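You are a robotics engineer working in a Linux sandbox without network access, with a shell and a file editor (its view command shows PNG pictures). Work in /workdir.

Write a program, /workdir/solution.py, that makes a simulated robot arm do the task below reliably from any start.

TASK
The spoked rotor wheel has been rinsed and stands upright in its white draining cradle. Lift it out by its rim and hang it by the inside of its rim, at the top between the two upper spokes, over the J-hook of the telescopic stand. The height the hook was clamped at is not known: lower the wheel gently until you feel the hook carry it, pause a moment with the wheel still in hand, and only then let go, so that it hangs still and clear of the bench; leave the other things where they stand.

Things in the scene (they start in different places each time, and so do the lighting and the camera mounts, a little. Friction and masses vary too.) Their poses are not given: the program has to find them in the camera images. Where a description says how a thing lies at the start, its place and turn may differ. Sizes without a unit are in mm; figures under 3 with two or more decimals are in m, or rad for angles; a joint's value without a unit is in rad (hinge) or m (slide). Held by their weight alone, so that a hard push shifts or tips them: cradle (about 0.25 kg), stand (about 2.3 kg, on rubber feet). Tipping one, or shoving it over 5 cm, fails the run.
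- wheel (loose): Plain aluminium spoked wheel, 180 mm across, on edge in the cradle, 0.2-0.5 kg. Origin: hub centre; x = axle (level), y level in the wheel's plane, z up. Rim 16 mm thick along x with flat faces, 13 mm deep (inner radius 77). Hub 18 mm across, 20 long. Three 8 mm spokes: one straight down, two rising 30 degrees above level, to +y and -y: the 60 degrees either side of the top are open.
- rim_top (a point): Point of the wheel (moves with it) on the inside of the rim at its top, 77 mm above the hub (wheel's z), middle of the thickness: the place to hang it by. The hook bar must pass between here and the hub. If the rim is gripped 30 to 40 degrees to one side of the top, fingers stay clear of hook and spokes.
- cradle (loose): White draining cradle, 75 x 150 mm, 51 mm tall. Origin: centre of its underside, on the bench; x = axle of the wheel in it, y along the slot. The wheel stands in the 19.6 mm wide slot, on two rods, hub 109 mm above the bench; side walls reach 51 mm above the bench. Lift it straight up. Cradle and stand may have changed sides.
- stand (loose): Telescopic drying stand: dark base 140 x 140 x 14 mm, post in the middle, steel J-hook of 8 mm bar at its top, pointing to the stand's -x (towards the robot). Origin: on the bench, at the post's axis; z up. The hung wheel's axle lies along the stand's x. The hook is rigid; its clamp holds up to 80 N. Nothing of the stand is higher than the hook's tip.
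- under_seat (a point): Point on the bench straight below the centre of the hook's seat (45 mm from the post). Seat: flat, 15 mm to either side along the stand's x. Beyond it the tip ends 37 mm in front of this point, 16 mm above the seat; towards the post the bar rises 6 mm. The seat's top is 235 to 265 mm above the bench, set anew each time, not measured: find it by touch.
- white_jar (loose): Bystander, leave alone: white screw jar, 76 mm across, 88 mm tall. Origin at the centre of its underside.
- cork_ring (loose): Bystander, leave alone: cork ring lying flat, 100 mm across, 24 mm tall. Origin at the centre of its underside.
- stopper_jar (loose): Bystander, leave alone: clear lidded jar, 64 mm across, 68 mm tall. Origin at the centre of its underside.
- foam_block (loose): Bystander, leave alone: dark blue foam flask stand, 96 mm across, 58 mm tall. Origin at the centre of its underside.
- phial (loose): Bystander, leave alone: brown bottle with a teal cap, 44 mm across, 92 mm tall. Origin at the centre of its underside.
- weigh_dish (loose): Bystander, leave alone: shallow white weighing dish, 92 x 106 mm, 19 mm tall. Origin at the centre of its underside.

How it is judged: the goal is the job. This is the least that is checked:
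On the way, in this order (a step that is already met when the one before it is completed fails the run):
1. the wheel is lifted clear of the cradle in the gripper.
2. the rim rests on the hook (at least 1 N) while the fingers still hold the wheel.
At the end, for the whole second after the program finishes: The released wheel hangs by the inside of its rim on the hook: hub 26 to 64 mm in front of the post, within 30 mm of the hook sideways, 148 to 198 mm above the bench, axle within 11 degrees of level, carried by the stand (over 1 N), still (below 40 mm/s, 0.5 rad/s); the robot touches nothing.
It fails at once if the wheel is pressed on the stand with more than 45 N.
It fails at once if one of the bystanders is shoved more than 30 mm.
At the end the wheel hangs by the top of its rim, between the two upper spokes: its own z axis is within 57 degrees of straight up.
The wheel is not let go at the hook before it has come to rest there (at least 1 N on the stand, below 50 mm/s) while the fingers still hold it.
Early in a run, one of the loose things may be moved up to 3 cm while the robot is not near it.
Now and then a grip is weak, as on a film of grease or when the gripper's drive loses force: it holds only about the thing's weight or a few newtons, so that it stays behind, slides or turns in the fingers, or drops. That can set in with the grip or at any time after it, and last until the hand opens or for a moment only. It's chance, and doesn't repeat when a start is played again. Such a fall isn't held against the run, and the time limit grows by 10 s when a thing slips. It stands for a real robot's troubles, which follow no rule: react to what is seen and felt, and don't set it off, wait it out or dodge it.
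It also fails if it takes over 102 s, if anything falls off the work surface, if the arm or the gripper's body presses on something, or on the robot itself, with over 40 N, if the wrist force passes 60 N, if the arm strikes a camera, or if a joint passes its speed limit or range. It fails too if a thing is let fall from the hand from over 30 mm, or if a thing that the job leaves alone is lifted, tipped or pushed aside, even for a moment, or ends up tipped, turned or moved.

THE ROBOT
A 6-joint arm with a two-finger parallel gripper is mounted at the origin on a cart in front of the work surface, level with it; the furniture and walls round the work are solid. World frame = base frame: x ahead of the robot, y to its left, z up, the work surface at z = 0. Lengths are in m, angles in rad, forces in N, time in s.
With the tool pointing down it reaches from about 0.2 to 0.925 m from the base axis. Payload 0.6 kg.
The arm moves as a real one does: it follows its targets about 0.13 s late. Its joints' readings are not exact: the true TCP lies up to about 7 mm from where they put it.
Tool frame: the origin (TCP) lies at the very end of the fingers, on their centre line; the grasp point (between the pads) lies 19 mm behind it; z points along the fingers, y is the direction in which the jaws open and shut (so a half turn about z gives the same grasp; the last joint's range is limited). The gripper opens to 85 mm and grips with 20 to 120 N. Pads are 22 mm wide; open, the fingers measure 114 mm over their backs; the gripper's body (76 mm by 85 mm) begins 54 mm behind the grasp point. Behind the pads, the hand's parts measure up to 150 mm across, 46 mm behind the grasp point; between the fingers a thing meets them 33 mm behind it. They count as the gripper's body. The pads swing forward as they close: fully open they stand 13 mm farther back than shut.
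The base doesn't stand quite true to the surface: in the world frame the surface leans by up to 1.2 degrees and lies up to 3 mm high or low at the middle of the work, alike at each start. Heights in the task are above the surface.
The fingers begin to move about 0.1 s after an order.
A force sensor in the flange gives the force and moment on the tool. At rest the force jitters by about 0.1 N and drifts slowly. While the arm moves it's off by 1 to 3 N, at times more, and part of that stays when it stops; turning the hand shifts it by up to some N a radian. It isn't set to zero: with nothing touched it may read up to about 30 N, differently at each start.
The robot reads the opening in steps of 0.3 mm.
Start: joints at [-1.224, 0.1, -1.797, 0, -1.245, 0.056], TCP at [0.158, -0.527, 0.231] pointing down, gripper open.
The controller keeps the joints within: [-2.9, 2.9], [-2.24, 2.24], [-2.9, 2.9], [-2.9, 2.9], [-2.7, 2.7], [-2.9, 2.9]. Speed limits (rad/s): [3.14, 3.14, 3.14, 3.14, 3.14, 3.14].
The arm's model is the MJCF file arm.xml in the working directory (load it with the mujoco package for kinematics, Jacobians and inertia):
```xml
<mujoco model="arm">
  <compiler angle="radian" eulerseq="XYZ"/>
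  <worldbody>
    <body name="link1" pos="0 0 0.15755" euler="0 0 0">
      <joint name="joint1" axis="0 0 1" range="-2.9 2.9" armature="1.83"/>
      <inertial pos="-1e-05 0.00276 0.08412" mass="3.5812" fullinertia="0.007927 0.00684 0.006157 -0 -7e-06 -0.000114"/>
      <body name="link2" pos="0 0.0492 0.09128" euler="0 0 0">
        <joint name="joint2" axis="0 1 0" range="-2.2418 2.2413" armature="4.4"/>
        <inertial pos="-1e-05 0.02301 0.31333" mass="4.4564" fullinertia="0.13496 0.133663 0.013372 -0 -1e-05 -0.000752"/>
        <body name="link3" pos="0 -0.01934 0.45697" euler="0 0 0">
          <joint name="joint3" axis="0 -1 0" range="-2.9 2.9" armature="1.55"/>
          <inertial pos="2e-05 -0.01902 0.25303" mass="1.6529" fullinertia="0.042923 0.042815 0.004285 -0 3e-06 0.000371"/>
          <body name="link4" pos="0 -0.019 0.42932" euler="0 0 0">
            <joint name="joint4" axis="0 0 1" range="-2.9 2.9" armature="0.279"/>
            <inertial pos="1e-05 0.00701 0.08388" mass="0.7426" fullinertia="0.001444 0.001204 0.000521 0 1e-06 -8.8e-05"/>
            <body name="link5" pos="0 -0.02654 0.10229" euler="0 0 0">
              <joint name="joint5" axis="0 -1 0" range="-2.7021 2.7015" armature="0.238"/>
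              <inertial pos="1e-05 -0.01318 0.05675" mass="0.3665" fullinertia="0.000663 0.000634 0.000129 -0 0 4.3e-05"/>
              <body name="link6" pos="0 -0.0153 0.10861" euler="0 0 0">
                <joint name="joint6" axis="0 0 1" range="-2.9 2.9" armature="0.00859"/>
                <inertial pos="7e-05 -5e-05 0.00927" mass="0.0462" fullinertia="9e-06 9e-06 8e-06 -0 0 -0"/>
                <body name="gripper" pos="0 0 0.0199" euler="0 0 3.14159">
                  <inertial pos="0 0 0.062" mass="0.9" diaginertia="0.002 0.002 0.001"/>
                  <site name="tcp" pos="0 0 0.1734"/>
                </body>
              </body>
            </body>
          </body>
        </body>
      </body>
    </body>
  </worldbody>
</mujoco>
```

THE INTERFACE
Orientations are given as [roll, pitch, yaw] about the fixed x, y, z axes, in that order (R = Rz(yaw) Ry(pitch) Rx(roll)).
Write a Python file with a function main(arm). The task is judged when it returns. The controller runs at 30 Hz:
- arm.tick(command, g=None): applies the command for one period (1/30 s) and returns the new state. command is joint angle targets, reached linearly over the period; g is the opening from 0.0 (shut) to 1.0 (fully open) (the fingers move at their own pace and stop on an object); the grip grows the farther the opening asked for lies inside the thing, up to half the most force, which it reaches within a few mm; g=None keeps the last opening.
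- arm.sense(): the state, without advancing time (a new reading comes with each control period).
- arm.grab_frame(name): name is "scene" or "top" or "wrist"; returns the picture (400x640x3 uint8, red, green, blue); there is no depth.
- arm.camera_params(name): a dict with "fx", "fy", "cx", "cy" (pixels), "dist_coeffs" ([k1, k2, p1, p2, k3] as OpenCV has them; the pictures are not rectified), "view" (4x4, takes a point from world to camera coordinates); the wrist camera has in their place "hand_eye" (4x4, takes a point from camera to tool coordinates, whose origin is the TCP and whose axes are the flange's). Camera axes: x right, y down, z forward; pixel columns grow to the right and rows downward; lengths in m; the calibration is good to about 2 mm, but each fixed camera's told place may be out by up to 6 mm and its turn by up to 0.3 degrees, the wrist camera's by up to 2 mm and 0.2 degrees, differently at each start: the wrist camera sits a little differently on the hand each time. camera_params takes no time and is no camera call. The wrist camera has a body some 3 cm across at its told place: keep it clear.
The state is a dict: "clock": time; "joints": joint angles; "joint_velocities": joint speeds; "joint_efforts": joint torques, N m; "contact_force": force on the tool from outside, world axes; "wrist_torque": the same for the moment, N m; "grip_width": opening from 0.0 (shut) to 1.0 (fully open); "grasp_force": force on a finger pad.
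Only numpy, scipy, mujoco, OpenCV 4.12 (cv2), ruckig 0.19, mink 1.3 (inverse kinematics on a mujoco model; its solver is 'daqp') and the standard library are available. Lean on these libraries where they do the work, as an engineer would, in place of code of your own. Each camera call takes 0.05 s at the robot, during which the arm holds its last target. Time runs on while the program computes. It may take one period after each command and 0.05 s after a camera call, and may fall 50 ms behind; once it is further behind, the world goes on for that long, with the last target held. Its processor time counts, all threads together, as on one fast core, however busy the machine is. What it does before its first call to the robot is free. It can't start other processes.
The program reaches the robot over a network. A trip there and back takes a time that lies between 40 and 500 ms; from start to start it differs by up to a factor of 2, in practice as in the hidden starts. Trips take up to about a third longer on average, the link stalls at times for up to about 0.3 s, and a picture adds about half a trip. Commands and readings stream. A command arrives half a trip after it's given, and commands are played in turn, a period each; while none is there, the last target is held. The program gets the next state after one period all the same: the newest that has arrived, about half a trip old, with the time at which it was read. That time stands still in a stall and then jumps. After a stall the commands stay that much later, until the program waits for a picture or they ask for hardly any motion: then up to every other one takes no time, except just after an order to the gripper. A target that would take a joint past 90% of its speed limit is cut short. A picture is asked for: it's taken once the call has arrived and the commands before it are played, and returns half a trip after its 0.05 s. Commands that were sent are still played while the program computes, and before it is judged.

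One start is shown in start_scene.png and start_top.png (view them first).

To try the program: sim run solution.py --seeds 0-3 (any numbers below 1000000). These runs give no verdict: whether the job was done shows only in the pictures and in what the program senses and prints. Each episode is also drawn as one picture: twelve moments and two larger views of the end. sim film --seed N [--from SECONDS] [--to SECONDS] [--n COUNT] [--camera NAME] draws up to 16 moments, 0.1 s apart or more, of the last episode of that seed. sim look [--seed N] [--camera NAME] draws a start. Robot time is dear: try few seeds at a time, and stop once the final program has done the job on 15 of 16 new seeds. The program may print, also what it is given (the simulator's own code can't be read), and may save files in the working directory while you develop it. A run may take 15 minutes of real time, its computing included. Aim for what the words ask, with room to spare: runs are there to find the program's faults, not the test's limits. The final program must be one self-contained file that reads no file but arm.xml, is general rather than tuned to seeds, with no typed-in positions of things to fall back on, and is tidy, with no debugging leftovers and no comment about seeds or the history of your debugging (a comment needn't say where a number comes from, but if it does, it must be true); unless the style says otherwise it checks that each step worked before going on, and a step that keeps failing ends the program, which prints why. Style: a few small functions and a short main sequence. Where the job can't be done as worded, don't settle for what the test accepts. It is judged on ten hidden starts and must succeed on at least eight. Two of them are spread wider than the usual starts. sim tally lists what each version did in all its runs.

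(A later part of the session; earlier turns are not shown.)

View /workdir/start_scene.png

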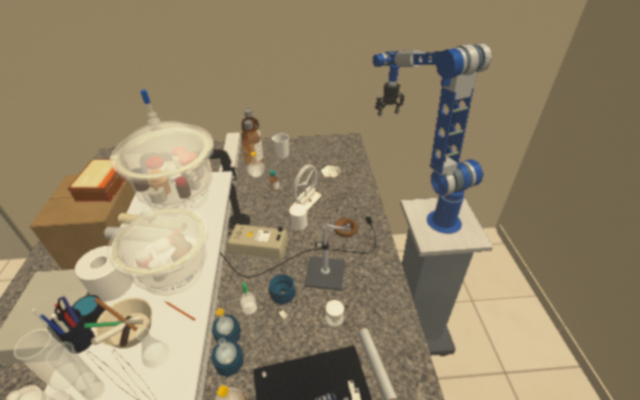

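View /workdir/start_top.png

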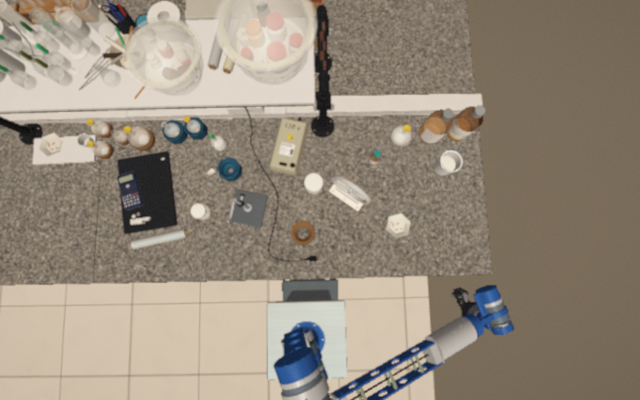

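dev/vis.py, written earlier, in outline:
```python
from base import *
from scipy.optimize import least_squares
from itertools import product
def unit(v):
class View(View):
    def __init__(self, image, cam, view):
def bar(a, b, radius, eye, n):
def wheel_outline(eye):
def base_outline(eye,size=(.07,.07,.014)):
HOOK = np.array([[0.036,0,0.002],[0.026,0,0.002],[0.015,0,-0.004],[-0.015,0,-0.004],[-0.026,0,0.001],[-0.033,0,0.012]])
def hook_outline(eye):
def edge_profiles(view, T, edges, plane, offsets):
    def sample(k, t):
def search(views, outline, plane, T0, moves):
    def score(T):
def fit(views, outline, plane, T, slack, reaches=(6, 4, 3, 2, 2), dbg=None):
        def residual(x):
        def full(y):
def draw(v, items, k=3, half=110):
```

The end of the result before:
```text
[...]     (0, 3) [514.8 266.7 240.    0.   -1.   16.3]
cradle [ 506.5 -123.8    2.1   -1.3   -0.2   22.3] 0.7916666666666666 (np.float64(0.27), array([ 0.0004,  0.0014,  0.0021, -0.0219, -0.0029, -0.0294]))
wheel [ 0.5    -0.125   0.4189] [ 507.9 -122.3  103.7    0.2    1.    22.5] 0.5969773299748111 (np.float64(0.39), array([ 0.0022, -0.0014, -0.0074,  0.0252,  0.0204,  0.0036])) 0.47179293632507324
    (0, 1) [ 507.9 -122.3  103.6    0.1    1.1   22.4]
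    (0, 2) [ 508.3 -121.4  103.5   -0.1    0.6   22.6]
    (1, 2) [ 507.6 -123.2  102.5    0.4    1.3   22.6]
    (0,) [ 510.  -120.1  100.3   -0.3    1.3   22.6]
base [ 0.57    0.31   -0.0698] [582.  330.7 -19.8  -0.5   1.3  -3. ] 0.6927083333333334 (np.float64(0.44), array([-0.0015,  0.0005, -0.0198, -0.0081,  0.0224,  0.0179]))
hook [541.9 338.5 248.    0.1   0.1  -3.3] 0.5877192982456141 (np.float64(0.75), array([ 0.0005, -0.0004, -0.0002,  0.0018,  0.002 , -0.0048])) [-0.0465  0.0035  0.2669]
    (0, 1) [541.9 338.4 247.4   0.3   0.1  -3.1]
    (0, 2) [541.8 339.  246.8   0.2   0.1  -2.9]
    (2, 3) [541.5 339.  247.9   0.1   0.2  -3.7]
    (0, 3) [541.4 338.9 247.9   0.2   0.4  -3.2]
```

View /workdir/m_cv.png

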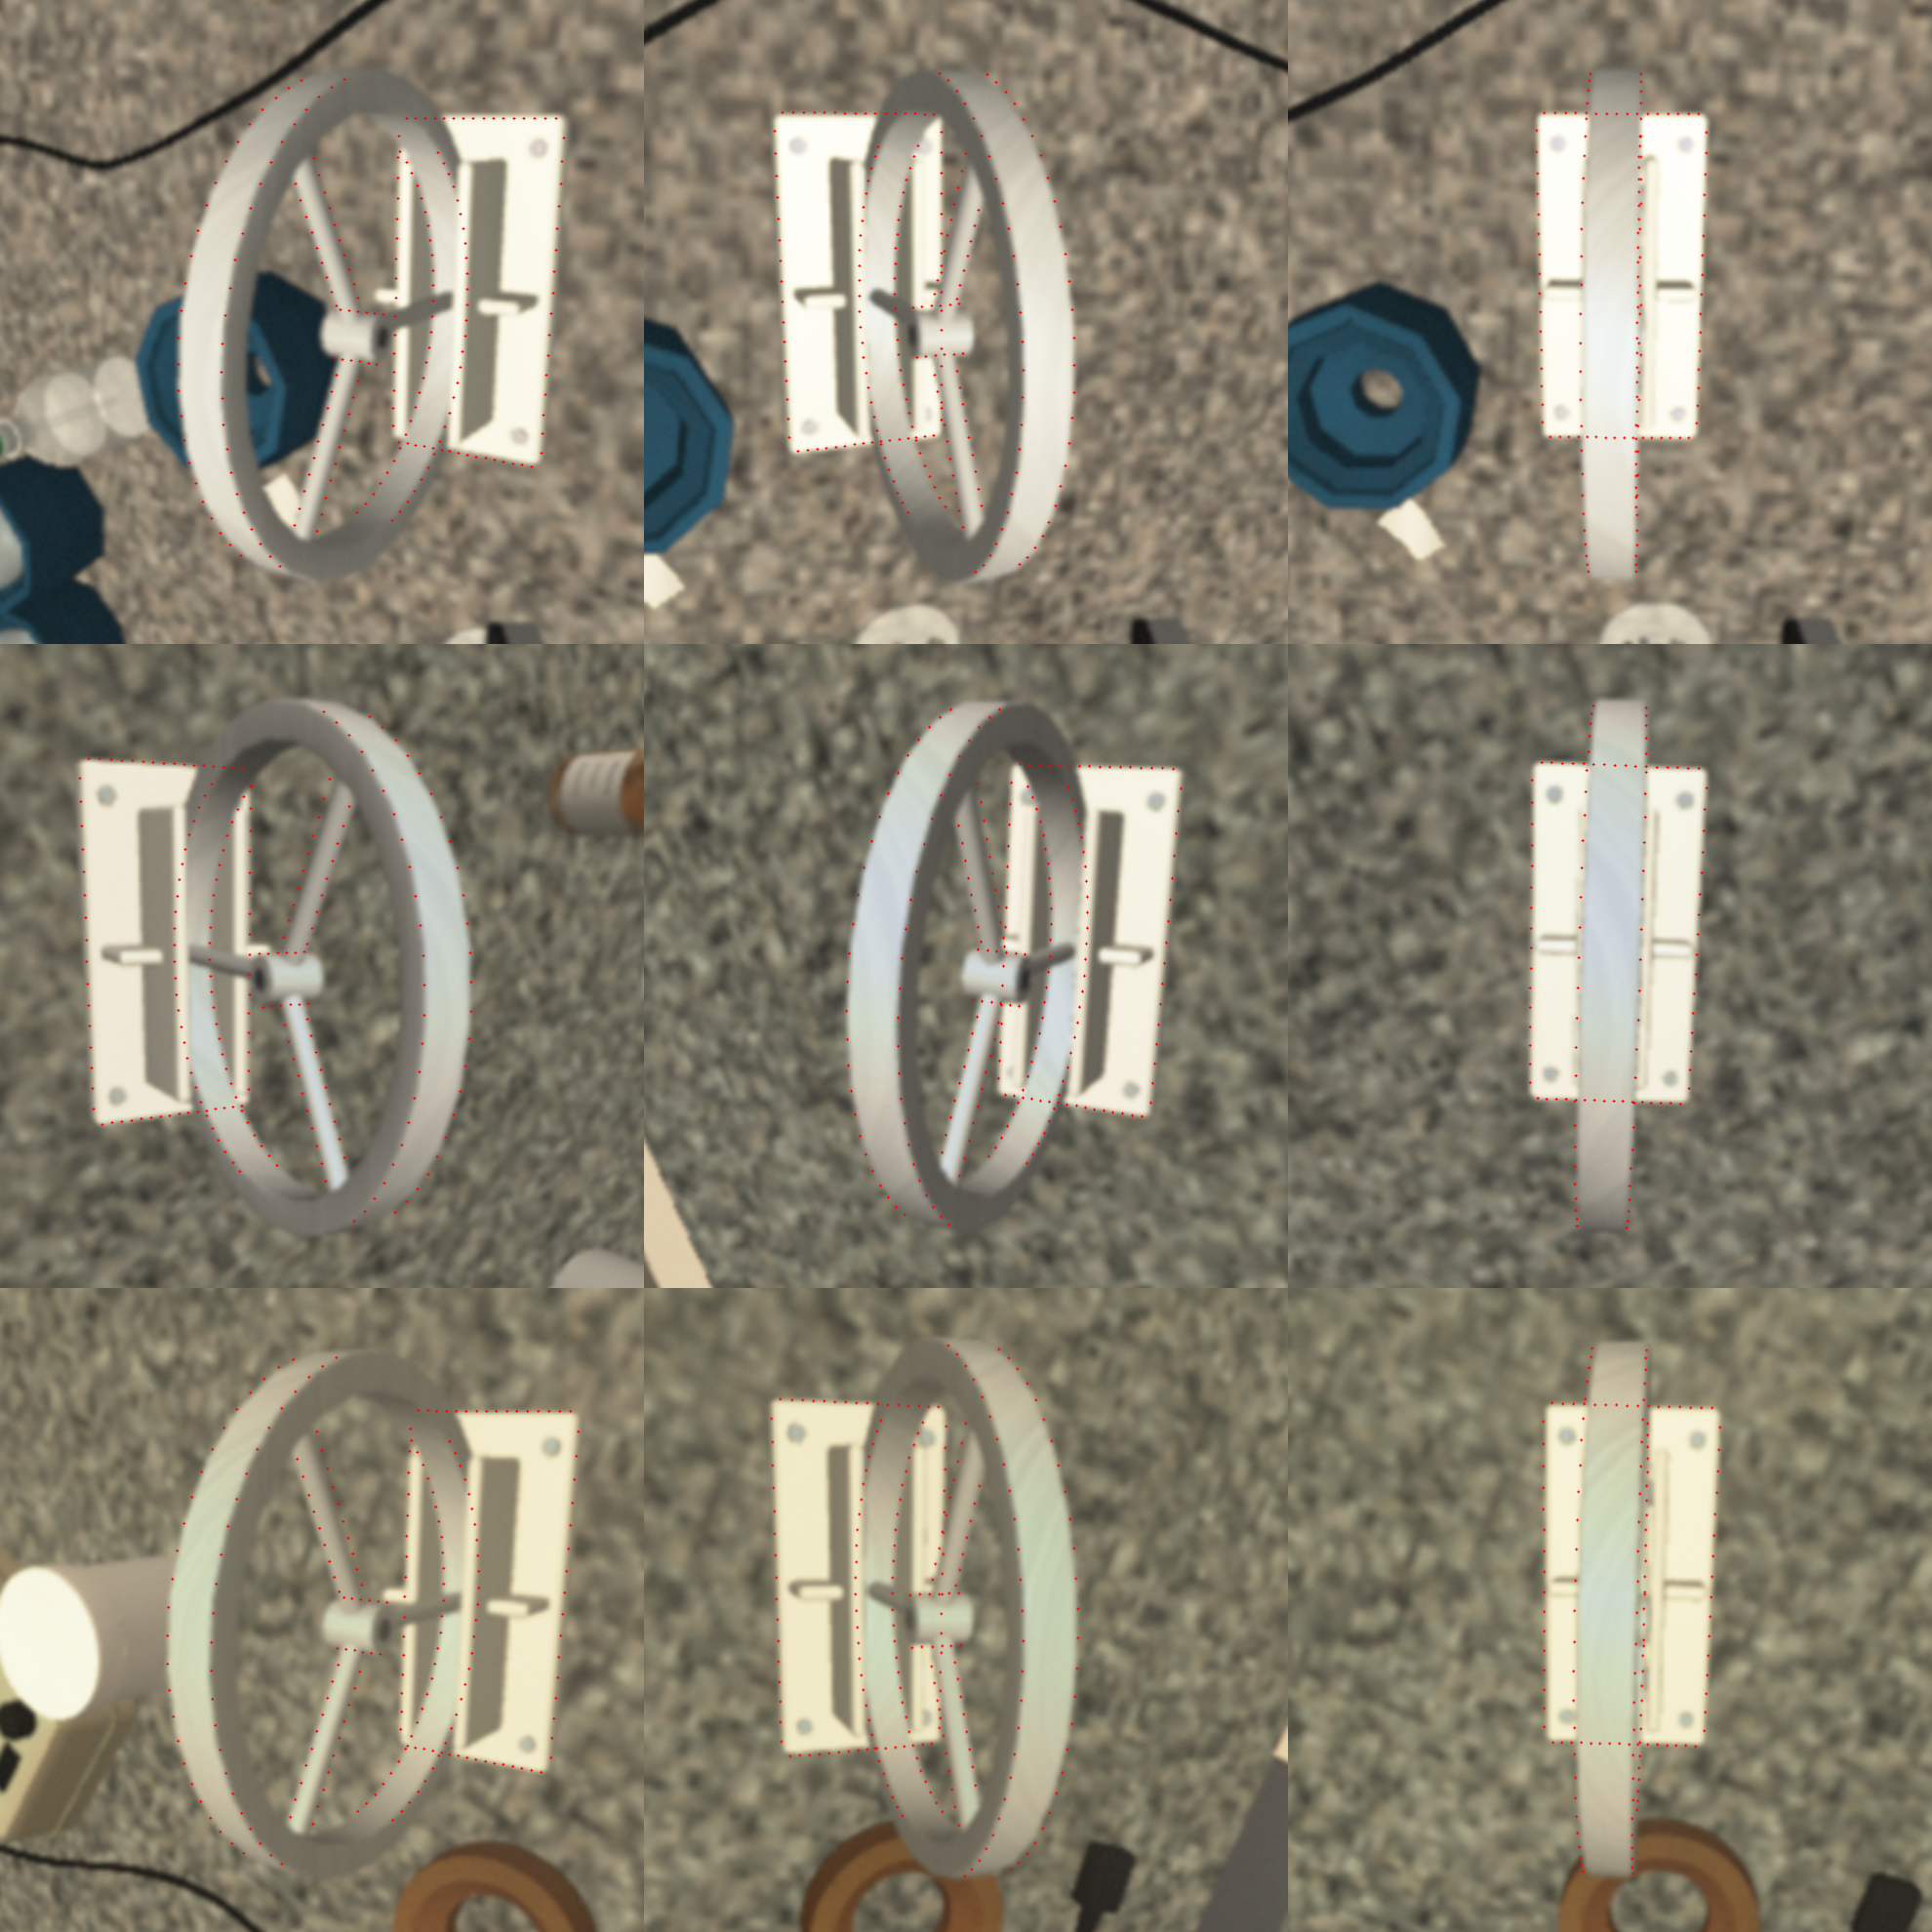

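```bash
cd /workdir; cat dev/base.py > dev/c2.py; sed 1d dev/vis.py >> dev/c2.py; cat >> dev/c2.py <<'E'

import pickle
def aim(r, F, target, side, roll, pitch, dist):
    T = F @ pose(target) @ pose(rpy=(0,roll,0)) @ pose(rpy=(pitch*side,0,0)) @ pose(rpy=(np.pi,0,side*np.pi/2))
    p = apply(r.cameras['wrist']['hand_eye'], np.array([0,-0.15,1])*dist)
    return T @ pose(-p)
def level(T): return pose(T[:3,3],(0,0,np.arctan2(T[1,0],T[0,0])))
def pp(T): return np.r_[T[:3,3]*1000,np.degrees(Rotation.from_matrix(T[:3,:3]).as_euler('xyz'))].round(1)
def main(arm):
    r=Robot(arm); np.set_printoptions(precision=3,suppress=True)
    top=r.look('top')
    s=find_rectangle(top,.014,(.14,.14,44),slate)[1];c=find_rectangle(top,.04,(.085,.155,88),white)[1]
    S=pose((s[0],s[1],0),(0,0,s[2]));C=pose((c[0],c[1],0),(0,0,c[2]))
    T=r.fk(r.q);T[2,3]=.38;r.line(T)
    D={'s':s,'c':c,'sv':[],'cv':[],'hv':[],'ev':[]}
    def ev(n): D['ev'].append((n,len(r.log))); print(n,round(r.state['clock'],1),r.state['contact_force'],r.state['wrist_torque'],round(r.state['grip_width']*85,1),round(r.state['grasp_force'],1))
    def keep(v): return dict(image=v.image,cam=v.cam,view=v.view)
    def snap(n): v=r.look('wrist');D['hv'].append((n,keep(v),r.fk(r.state['joints'])));ev(n)
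    ab=[np.arctan2(p[1],p[0])-p[2] for p in(s,c)]; side=1 if sum(ab)>0 else -1
    V={}
    for k,F,tg,vs in(('sv',S,(-.04,0,.2),[(0,.55,.29),(0,-.3,.29),(0,0,.29)]),('cv',C,(0,0,.12),[(-.5,0,.32),(.4,0,.32),(0,0,.32)])):
        for roll,pitch,d in vs:
            r.swing(aim(r,F,tg,side,roll,pitch,d)); v=r.look('wrist'); D[k].append(keep(v));V.setdefault(k,[]).append(v)
    sv,cv=V['sv'],V['cv']
    g=np.arange(-.036,.037,.003)
    C=search(cv[2:],cradle_outline,0,C,[pose((x,y,0),(0,0,a)) for x in g for y in g for a in(-.06,0,.06)])
    C,q=fit(cv,cradle_outline,0,C,np.array([.01,.01,.01,.02,.02,.1]),reaches=(10,6,4,3,2));print('cradle',pp(C),q)
    W,q=fit(cv,wheel_outline,0,C@pose((0,0,.103)),np.array([.01,.01,.01,.1,.05,.1]));print('wheel',pp(W),q)
    B=search(sv,base_outline,1,S,[pose((x,y,-.005)) for x in g for y in g])
    B,q=fit(sv,base_outline,1,B,np.array([.01,.01,.005,.003,.003,.1]));print('base',pp(B),q)
    K=search(sv,hook_outline,0,level(B)@pose((-.045,0,.25)),[pose((x,y,z)) for x in(-.004,0,.004) for y in np.arange(-.01,.011,.002) for z in np.arange(-.024,.025,.003)])
    K,q=fit(sv,hook_outline,0,K,np.array([.01,.01,.01,.003,.003,.003]));print('hook',pp(K),q)
    W=level(W);K=level(K)
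    G=pose((0,-side*.048,.068-.024),(np.pi,0,side*np.pi/2))
    D.update(W=W,K=K,G=G,B=B,C=C,side=side)
    r.tick(g=.6)
    r.line(W@pose((0,0,.08))@G); snap('above')
    r.line(W@G,.1); snap('open')
    for _ in range(40): r.tick(g=0)
    snap('closed')
    r.line(W@pose((0,0,.05))@G,.06); snap('lift')
    r.line(W@pose((0,0,.13))@G,.15); snap('high')
    H=K@pose((0,0,-.077))
    mid=W@pose((0,0,.13));mid[0,3]=min(mid[0,3],(H@pose((-.09,0,0)))[0,3]);r.line(mid@G)
    r.line(H@pose((-.09,0,.06))@G); snap('front')
    r.line(H@pose((-.07,0,.03))@G); snap('front2')
    r.line(H@pose((0,0,.03))@G,.05); snap('in')
    r.line(H@pose((0,0,.008))@G,.03); snap('low')
    z=.008;F=[]
    while z>-.008:
        z-=.002*DT;r.tick(r.ik(H@pose((0,0,z))@G,r.q));F.append(r.state['contact_force'][2])
        if len(F)>30 and F[-1]-np.mean(F[15:30])>5:break
    print('z',z);ev('touch')
    for _ in range(30):r.tick()
    snap('rest')
    for _ in range(45):r.tick(g=.5)
    snap('released')
    r.line(H@pose((0,0,.1))@G,.08);snap('up')
    r.swing(aim(r,H,(0,0,.03),side,-.45,0,.33));snap('final');snap('final2')
    D['log']=r.log
    pickle.dump(D,open('/workdir/dev/e_%d.pkl'%(abs(int(s[0]*1000))*1000+abs(int(c[0]*1000))),'wb'))
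E
sim run dev/c2.py --seeds 4-6
```

```text
seed 4: ran (51.33 s, 1.81 s of it while the program computed)
  peaks (forces smoothed over 0.04 s; joint_speed as a share of its limit): {'wrist_N': 5.93, 'joint_speed': 0.38}
  printed:
    cradle [ 536.9 -230.     0.8   -1.1    0.1   -9.7] 0.8385416666666666
    wheel [ 538.2 -228.7  102.9   -3.4    0.7   -9.6] 0.6416040100250626
    base [633.3 243.6  -5.8   0.    0.   16.4] 0.515625
    hook [594.1 231.9 252.3  -0.    0.   16.3] 0.6666666666666666
    above 18.3 [-22.432  -0.046  -6.538] [-0.053  0.648  0.215] 51.0 0.0
    open 20.1 [-22.751   0.798  -6.215] [-0.053  0.672  0.23 ] 51.0 0.0
    closed 21.9 [-22.699   2.017  -3.357] [0.114 0.727 0.174] 15.0 60.5
    lift 23.8 [-22.635   0.306 -10.126] [0.085 0.64  0.218] 15.0 59.6
    high 25.6 [-22.191   0.507 -10.3  ] [0.093 0.627 0.224] 15.0 59.6
    front 29.8 [-22.142  -1.863 -10.639] [0.022 0.668 0.164] 15.0 59.6
    front2 31.2 [-21.774  -1.679 -10.123] [0.035 0.667 0.168] 15.0 59.7
    in 33.6 [-21.642  -1.651 -10.268] [0.036 0.663 0.165] 15.0 59.6
    low 35.4 [-21.58   -1.686  -9.716] [0.028 0.653 0.167] 15.0 59.6
    z -0.005133333333333304
    touch 42.0 [-22.215  -2.375  -4.652] [-0.28   0.767  0.121] 15.0 60.4
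    rest 43.4 [-22.925  -3.203  -0.492] [-0.531  0.837  0.08 ] 15.0 61.0
    released 45.3 [-20.87   -1.569  -6.552] [-0.106  0.579  0.163] 42.4 0.0
    up 47.7 [-21.69   -2.294  -6.686] [-0.128  0.604  0.178] 42.4 0.0
    final 49.5 [-21.521  -1.855  -8.43 ] [-0.252  0.97   0.221] 42.4 0.0
    final2 49.9 [-21.514  -1.853  -8.353] [-0.225  0.962  0.239] 42.4 0.0
seed 5: ran (60.63 s, 1.96 s of it while the program computed)
  peaks (forces smoothed over 0.04 s; joint_speed as a share of its limit): {'wrist_N': 7.2, 'joint_speed': 0.38}
  printed:
    cradle [576.8 261.3  -8.3  -0.4   0.3  22.9] 0.84375
    wheel [578.3 263.7  94.    1.8   1.3  23. ] 0.6372795969773299
    base [ 549.4 -169.4  -16.7   -0.     0.     0.5] 0.53125
    hook [ 510.  -164.3  238.4    0.     0.     0.5] 0.695906432748538
    above 21.4 [  4.377 -22.609  -3.31 ] [-1.519 -0.18  -0.66 ] 51.0 0.0
    open 23.6 [  4.109 -22.418  -4.274] [-1.537 -0.131 -0.639] 51.0 0.0
    closed 25.6 [  2.779 -21.903  -1.782] [-1.493  0.036 -0.637] 15.0 60.5
    lift 27.8 [  3.474 -22.452  -7.222] [-1.43  -0.064 -0.613] 15.0 59.7
    high 30.0 [  3.507 -22.606  -6.586] [-1.404 -0.055 -0.612] 15.0 59.7
    front 35.3 [  5.289 -21.542  -7.146] [-1.286 -0.151 -0.852] 15.0 59.8
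    front2 37.1 [  5.523 -22.359  -7.266] [-1.345 -0.192 -0.874] 15.0 59.7
    in 40.0 [  5.114 -22.025  -6.977] [-1.336 -0.152 -0.858] 15.0 59.7
    low 42.1 [  5.374 -21.638  -6.327] [-1.298 -0.192 -0.868] 15.0 59.7
    z -0.006999999999999959
    touch 49.6 [  3.508 -22.692  -1.268] [-1.629  0.048 -0.914] 15.0 60.5
    rest 51.2 [  2.893 -21.987   3.385] [-1.705  0.102 -0.952] 15.0 61.1
    released 53.4 [  5.3   -21.81   -3.813] [-1.427 -0.181 -0.842] 42.4 0.0
    up 56.3 [  5.242 -21.722  -4.467] [-1.437 -0.175 -0.87 ] 42.4 0.0
    final 58.4 [  2.073 -21.681  -5.192] [-0.995  0.517 -1.277] 42.4 0.0
    final2 59.1 [  2.093 -22.014  -5.09 ] [-0.999  0.496 -1.311] 42.4 0.0
seed 6: ran (55.34 s, 2.04 s of it while the program computed)
  peaks (forces smoothed over 0.04 s; joint_speed as a share of its limit): {'wrist_N': 6.47, 'joint_speed': 0.38}
  printed:
    cradle [ 425.5 -284.4    3.    -0.8    0.2  -33.5] 0.8645833333333334
    wheel [ 426.6 -283.3  105.9   -1.5    0.3  -33.5] 0.6639344262295082
    base [605.  259.  -23.9  -0.    0.1   8.4] 0.625
    hook [564.6 258.4 247.2  -0.    0.    8.4] 0.7076023391812866
    above 20.1 [-18.002  17.266   3.241] [ 0.402  0.502 -0.426] 51.0 0.0
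    open 22.2 [-17.984  17.184   3.126] [ 0.389  0.493 -0.425] 51.0 0.0
    closed 24.1 [-18.549  16.689   5.508] [ 0.393  0.483 -0.389] 15.0 60.5
    lift 26.1 [-18.077  16.961  -1.398] [ 0.253  0.619 -0.427] 15.0 59.6
    high 28.0 [-18.455  16.825  -0.759] [ 0.243  0.623 -0.438] 15.0 59.6
    front 32.3 [-16.236  13.298  -0.733] [0.139 0.377 0.135] 15.0 59.6
    front2 33.9 [-15.178  13.24   -0.191] [0.118 0.328 0.134] 15.0 59.6
    in 36.4 [-15.809  13.91   -1.042] [0.167 0.375 0.15 ] 15.0 59.6
    low 38.3 [-15.269  13.133  -0.937] [0.127 0.354 0.139] 15.0 59.6
    z -0.0057333333333333
    touch 45.1 [-16.26   12.849   5.047] [0.332 0.587 0.22 ] 15.0 60.4
    rest 46.6 [-17.056  12.769   9.438] [0.477 0.727 0.266] 15.0 61.1
    released 48.7 [-15.26   13.153   2.695] [0.33  0.364 0.145] 42.4 0.0
    up 51.3 [-14.85   13.494   2.417] [0.344 0.354 0.155] 42.4 0.0
    final 53.3 [-13.979  14.254   1.115] [0.118 0.438 0.351] 42.4 0.0
    final2 53.9 [-13.891  14.105   1.339] [0.127 0.446 0.342] 42.4 0.0
seed 4 drawn, picture: /workdir/pics/film_7_4.png
seed 5 drawn, picture: /workdir/pics/film_7_5.png
seed 6 drawn, picture: /workdir/pics/film_7_6.png
3 run
```

```bash
cd /workdir; python - <<'E'
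import pickle,glob,cv2,numpy as np,sys
sys.path.insert(0,'dev')
from vis import *
Ds=[pickle.load(open(f,'rb')) for f in sorted(glob.glob('dev/e_*.pkl'))]
cols=[]
for D in Ds:
    ims=[]
    for n,v,T in D['hv']:
        if n in('closed','high','front2','in','rest','final'): ims.append(v['image'][...,::-1])
    cols.append(np.vstack(ims))
    i=dict(D['ev'])['touch']
    m=mujoco.MjModel.from_xml_path('arm.xml');c=mink.Configuration(m)
    def z(q): c.update(q);return c.get_transform_frame_to_world('tcp','site').translation()[2]*1000
    z0=(D['K']@pose((0,0,-.077))@D['G'])[2,3]*1000
    for q,s in D['log'][i-200:i+30:8]: print(round(s['clock'],2),round(z(q)-z0,2),round(z(s['joints'])-z0,2),s['contact_force'].round(1),s['wrist_torque'].round(2))
    print()
cv2.imwrite('m.png',np.hstack(cols))
E
```

View /workdir/m.png

View /workdir/pics/film_7_5.png

```text
42.93 6.27 7.53 [  5.3 -22.1  -6.6] [-1.31 -0.19 -0.87]
43.17 5.73 6.85 [  5.1 -21.9  -7. ] [-1.32 -0.15 -0.85]
43.48 5.2 6.2 [  5.3 -21.8  -6.9] [-1.31 -0.18 -0.86]
43.75 4.67 5.63 [  5.1 -22.2  -7. ] [-1.32 -0.15 -0.85]
43.98 4.13 5.15 [  5.5 -22.   -6.7] [-1.32 -0.17 -0.87]
44.23 3.6 4.63 [  5.4 -22.4  -6.7] [-1.34 -0.18 -0.87]
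44.53 3.07 4.05 [  5.5 -22.6  -6.6] [-1.34 -0.18 -0.87]
44.79 2.53 3.53 [  5.5 -22.3  -6.9] [-1.36 -0.2  -0.89]
45.07 2.0 2.98 [  5.3 -22.2  -6.6] [-1.32 -0.17 -0.87]
45.35 1.47 2.41 [  5.4 -21.9  -6.7] [-1.31 -0.17 -0.84]
45.59 0.93 1.92 [  5.4 -21.9  -6.9] [-1.32 -0.17 -0.87]
45.88 0.4 1.43 [  5.6 -21.9  -6.6] [-1.32 -0.2  -0.86]
46.15 -0.13 0.83 [  5.1 -22.   -6.6] [-1.32 -0.17 -0.85]
46.35 -0.67 0.38 [  5.2 -22.   -6.4] [-1.33 -0.19 -0.88]
46.65 -1.2 -0.16 [  5.  -22.3  -6.9] [-1.34 -0.17 -0.88]
46.93 -1.73 -0.73 [  5.7 -22.   -6.6] [-1.32 -0.2  -0.88]
47.22 -2.27 -1.27 [  5.5 -21.9  -7. ] [-1.32 -0.19 -0.87]
47.48 -2.8 -1.87 [  5.7 -21.6  -6.5] [-1.28 -0.19 -0.85]
47.73 -3.33 -2.37 [  5.6 -21.4  -6.5] [-1.27 -0.19 -0.85]
48.0 -3.87 -2.88 [  5.4 -21.2  -6.3] [-1.27 -0.19 -0.83]
48.26 -4.4 -3.39 [  5.6 -21.5  -6.6] [-1.3  -0.18 -0.87]
48.54 -4.93 -3.94 [  5.3 -22.2  -6.3] [-1.31 -0.18 -0.87]
48.8 -5.47 -4.45 [  5.2 -21.9  -6.5] [-1.3  -0.18 -0.87]
49.05 -6.0 -4.75 [  4.7 -22.   -5.8] [-1.36 -0.12 -0.88]
49.32 -6.53 -4.99 [  4.5 -21.9  -3.6] [-1.48 -0.04 -0.9 ]
49.61 -7.0 -5.29 [  4.1 -22.5  -0.7] [-1.63  0.05 -0.91]
49.83 -7.0 -5.54 [  3.1 -21.9   2.6] [-1.68  0.09 -0.94]
50.13 -7.0 -5.62 [  2.8 -22.1   3.4] [-1.7   0.11 -0.96]
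50.37 -7.0 -5.63 [  2.9 -21.9   3.4] [-1.68  0.11 -0.95]

38.51 7.53 7.95 [-15.4  13.2  -0.9] [0.13 0.36 0.14]
38.77 7.0 7.94 [-15.1  12.9  -0.7] [0.14 0.36 0.14]
39.03 6.47 7.55 [-15.8  13.5  -0.7] [0.15 0.36 0.14]
39.3 5.93 6.78 [-15.9  13.7  -0.7] [0.15 0.38 0.14]
39.52 5.4 6.32 [-16.2  13.5  -0.6] [0.14 0.37 0.15]
39.84 4.87 5.64 [-15.9  13.1  -0.6] [0.13 0.35 0.13]
40.1 4.33 5.15 [-15.8  13.3  -0.7] [0.14 0.36 0.13]
40.38 3.8 4.57 [-16.   13.6  -0.9] [0.14 0.36 0.14]
40.64 3.27 4.12 [-15.7  13.8  -0.6] [0.16 0.36 0.14]
40.91 2.73 3.54 [-15.8  13.8  -1.1] [0.16 0.39 0.15]
41.17 2.2 3.03 [-15.7  13.3  -1.3] [0.15 0.38 0.14]
41.44 1.67 2.5 [-15.6  13.1  -0.9] [0.14 0.36 0.13]
41.71 1.13 1.95 [-15.7  13.2  -0.9] [0.15 0.35 0.12]
41.95 0.6 1.48 [-15.6  13.5  -0.9] [0.15 0.37 0.15]
42.24 0.07 0.89 [-16.1  13.8  -0.7] [0.15 0.37 0.15]
42.51 -0.47 0.35 [-15.5  13.5  -0.9] [0.16 0.35 0.14]
42.77 -1.0 -0.18 [-14.9  13.3  -0.8] [0.14 0.35 0.15]
43.04 -1.53 -0.7 [-14.9  13.2  -0.4] [0.13 0.33 0.13]
43.31 -2.07 -1.26 [-15.   13.1  -0.6] [0.13 0.34 0.15]
43.56 -2.6 -1.75 [-14.8  13.4  -0.5] [0.12 0.34 0.14]
43.83 -3.13 -2.28 [-15.1  13.8  -0.3] [0.14 0.33 0.16]
44.1 -3.67 -2.68 [-15.   13.6  -0.6] [0.13 0.36 0.15]
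44.36 -4.2 -3.31 [-15.4  13.5  -1.2] [0.15 0.37 0.14]
44.62 -4.73 -3.62 [-15.5  13.7   0.6] [0.19 0.41 0.16]
44.91 -5.27 -3.88 [-15.9  13.4   2.6] [0.27 0.5  0.18]
45.17 -5.73 -4.12 [-16.2  13.2   5.7] [0.35 0.59 0.23]
45.44 -5.73 -4.45 [-16.8  13.    8.7] [0.47 0.72 0.25]
45.67 -5.73 -4.5 [-17.2  12.9   9.4] [0.47 0.74 0.27]
45.97 -5.73 -4.49 [-17.1  13.    9.3] [0.47 0.72 0.26]

34.93 8.02 8.94 [-21.4  -1.9  -9.9] [0.04 0.66 0.15]
35.59 7.6 7.94 [-21.4  -1.9  -9.8] [0.03 0.65 0.17]
35.88 7.07 7.92 [-21.5  -1.7  -9.7] [0.04 0.67 0.16]
36.12 6.53 7.47 [-21.3  -1.2  -9.9] [0.06 0.64 0.17]
36.38 6.0 6.74 [-21.1  -1.5  -9.8] [0.04 0.65 0.16]
36.67 5.47 6.13 [-21.1  -1.8  -9.7] [0.04 0.66 0.16]
36.94 4.93 5.58 [-21.2  -1.5  -9.8] [0.05 0.64 0.15]
37.2 4.4 5.09 [-20.9  -1.5 -10.6] [0.04 0.63 0.16]
37.47 3.87 4.57 [-21.2  -1.2 -10.5] [0.05 0.65 0.17]
37.73 3.33 4.22 [-21.1  -1.2 -10.2] [0.04 0.65 0.16]
38.0 2.8 3.45 [-21.5  -2.  -10.6] [0.02 0.65 0.18]
38.27 2.27 2.92 [-21.4  -2.1 -10.2] [0.02 0.66 0.17]
38.52 1.73 2.45 [-21.3  -2.2  -9.8] [0.01 0.65 0.16]
38.8 1.2 1.89 [-21.7  -2.  -10.3] [0.03 0.65 0.16]
39.08 0.67 1.33 [-21.1  -1.8 -10. ] [0.05 0.65 0.17]
39.33 0.13 0.82 [-21.8  -1.6  -9.9] [0.04 0.66 0.16]
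39.61 -0.4 0.24 [-21.1  -1.3 -10. ] [0.05 0.66 0.16]
39.87 -0.93 -0.25 [-21.5  -1.3 -10.1] [0.05 0.66 0.17]
40.14 -1.47 -0.8 [-21.6  -1.4 -10. ] [0.05 0.66 0.16]
40.38 -2.0 -1.32 [-21.4  -1.7  -9.6] [0.05 0.67 0.16]
40.67 -2.53 -1.84 [-21.2  -1.6  -9.4] [0.06 0.65 0.16]
40.94 -3.07 -2.43 [-20.9  -1.8  -9.5] [0.04 0.64 0.16]
41.21 -3.6 -2.94 [-21.5  -1.9  -9.8] [0.03 0.66 0.17]
41.46 -4.13 -3.26 [-21.4  -2.2  -9.5] [-0.01  0.68  0.16]
41.73 -4.67 -3.47 [-21.8  -2.3  -7.3] [-0.14  0.7   0.14]
42.01 -5.13 -3.75 [-22.4  -2.5  -4.2] [-0.29  0.77  0.11]
42.25 -5.13 -4.01 [-22.8  -2.7  -1.1] [-0.47  0.81  0.08]
42.53 -5.13 -4.07 [-22.9  -2.9  -0.6] [-0.52  0.82  0.09]
42.77 -5.13 -4.07 [-22.9  -2.8  -0.5] [-0.52  0.81  0.07]
```

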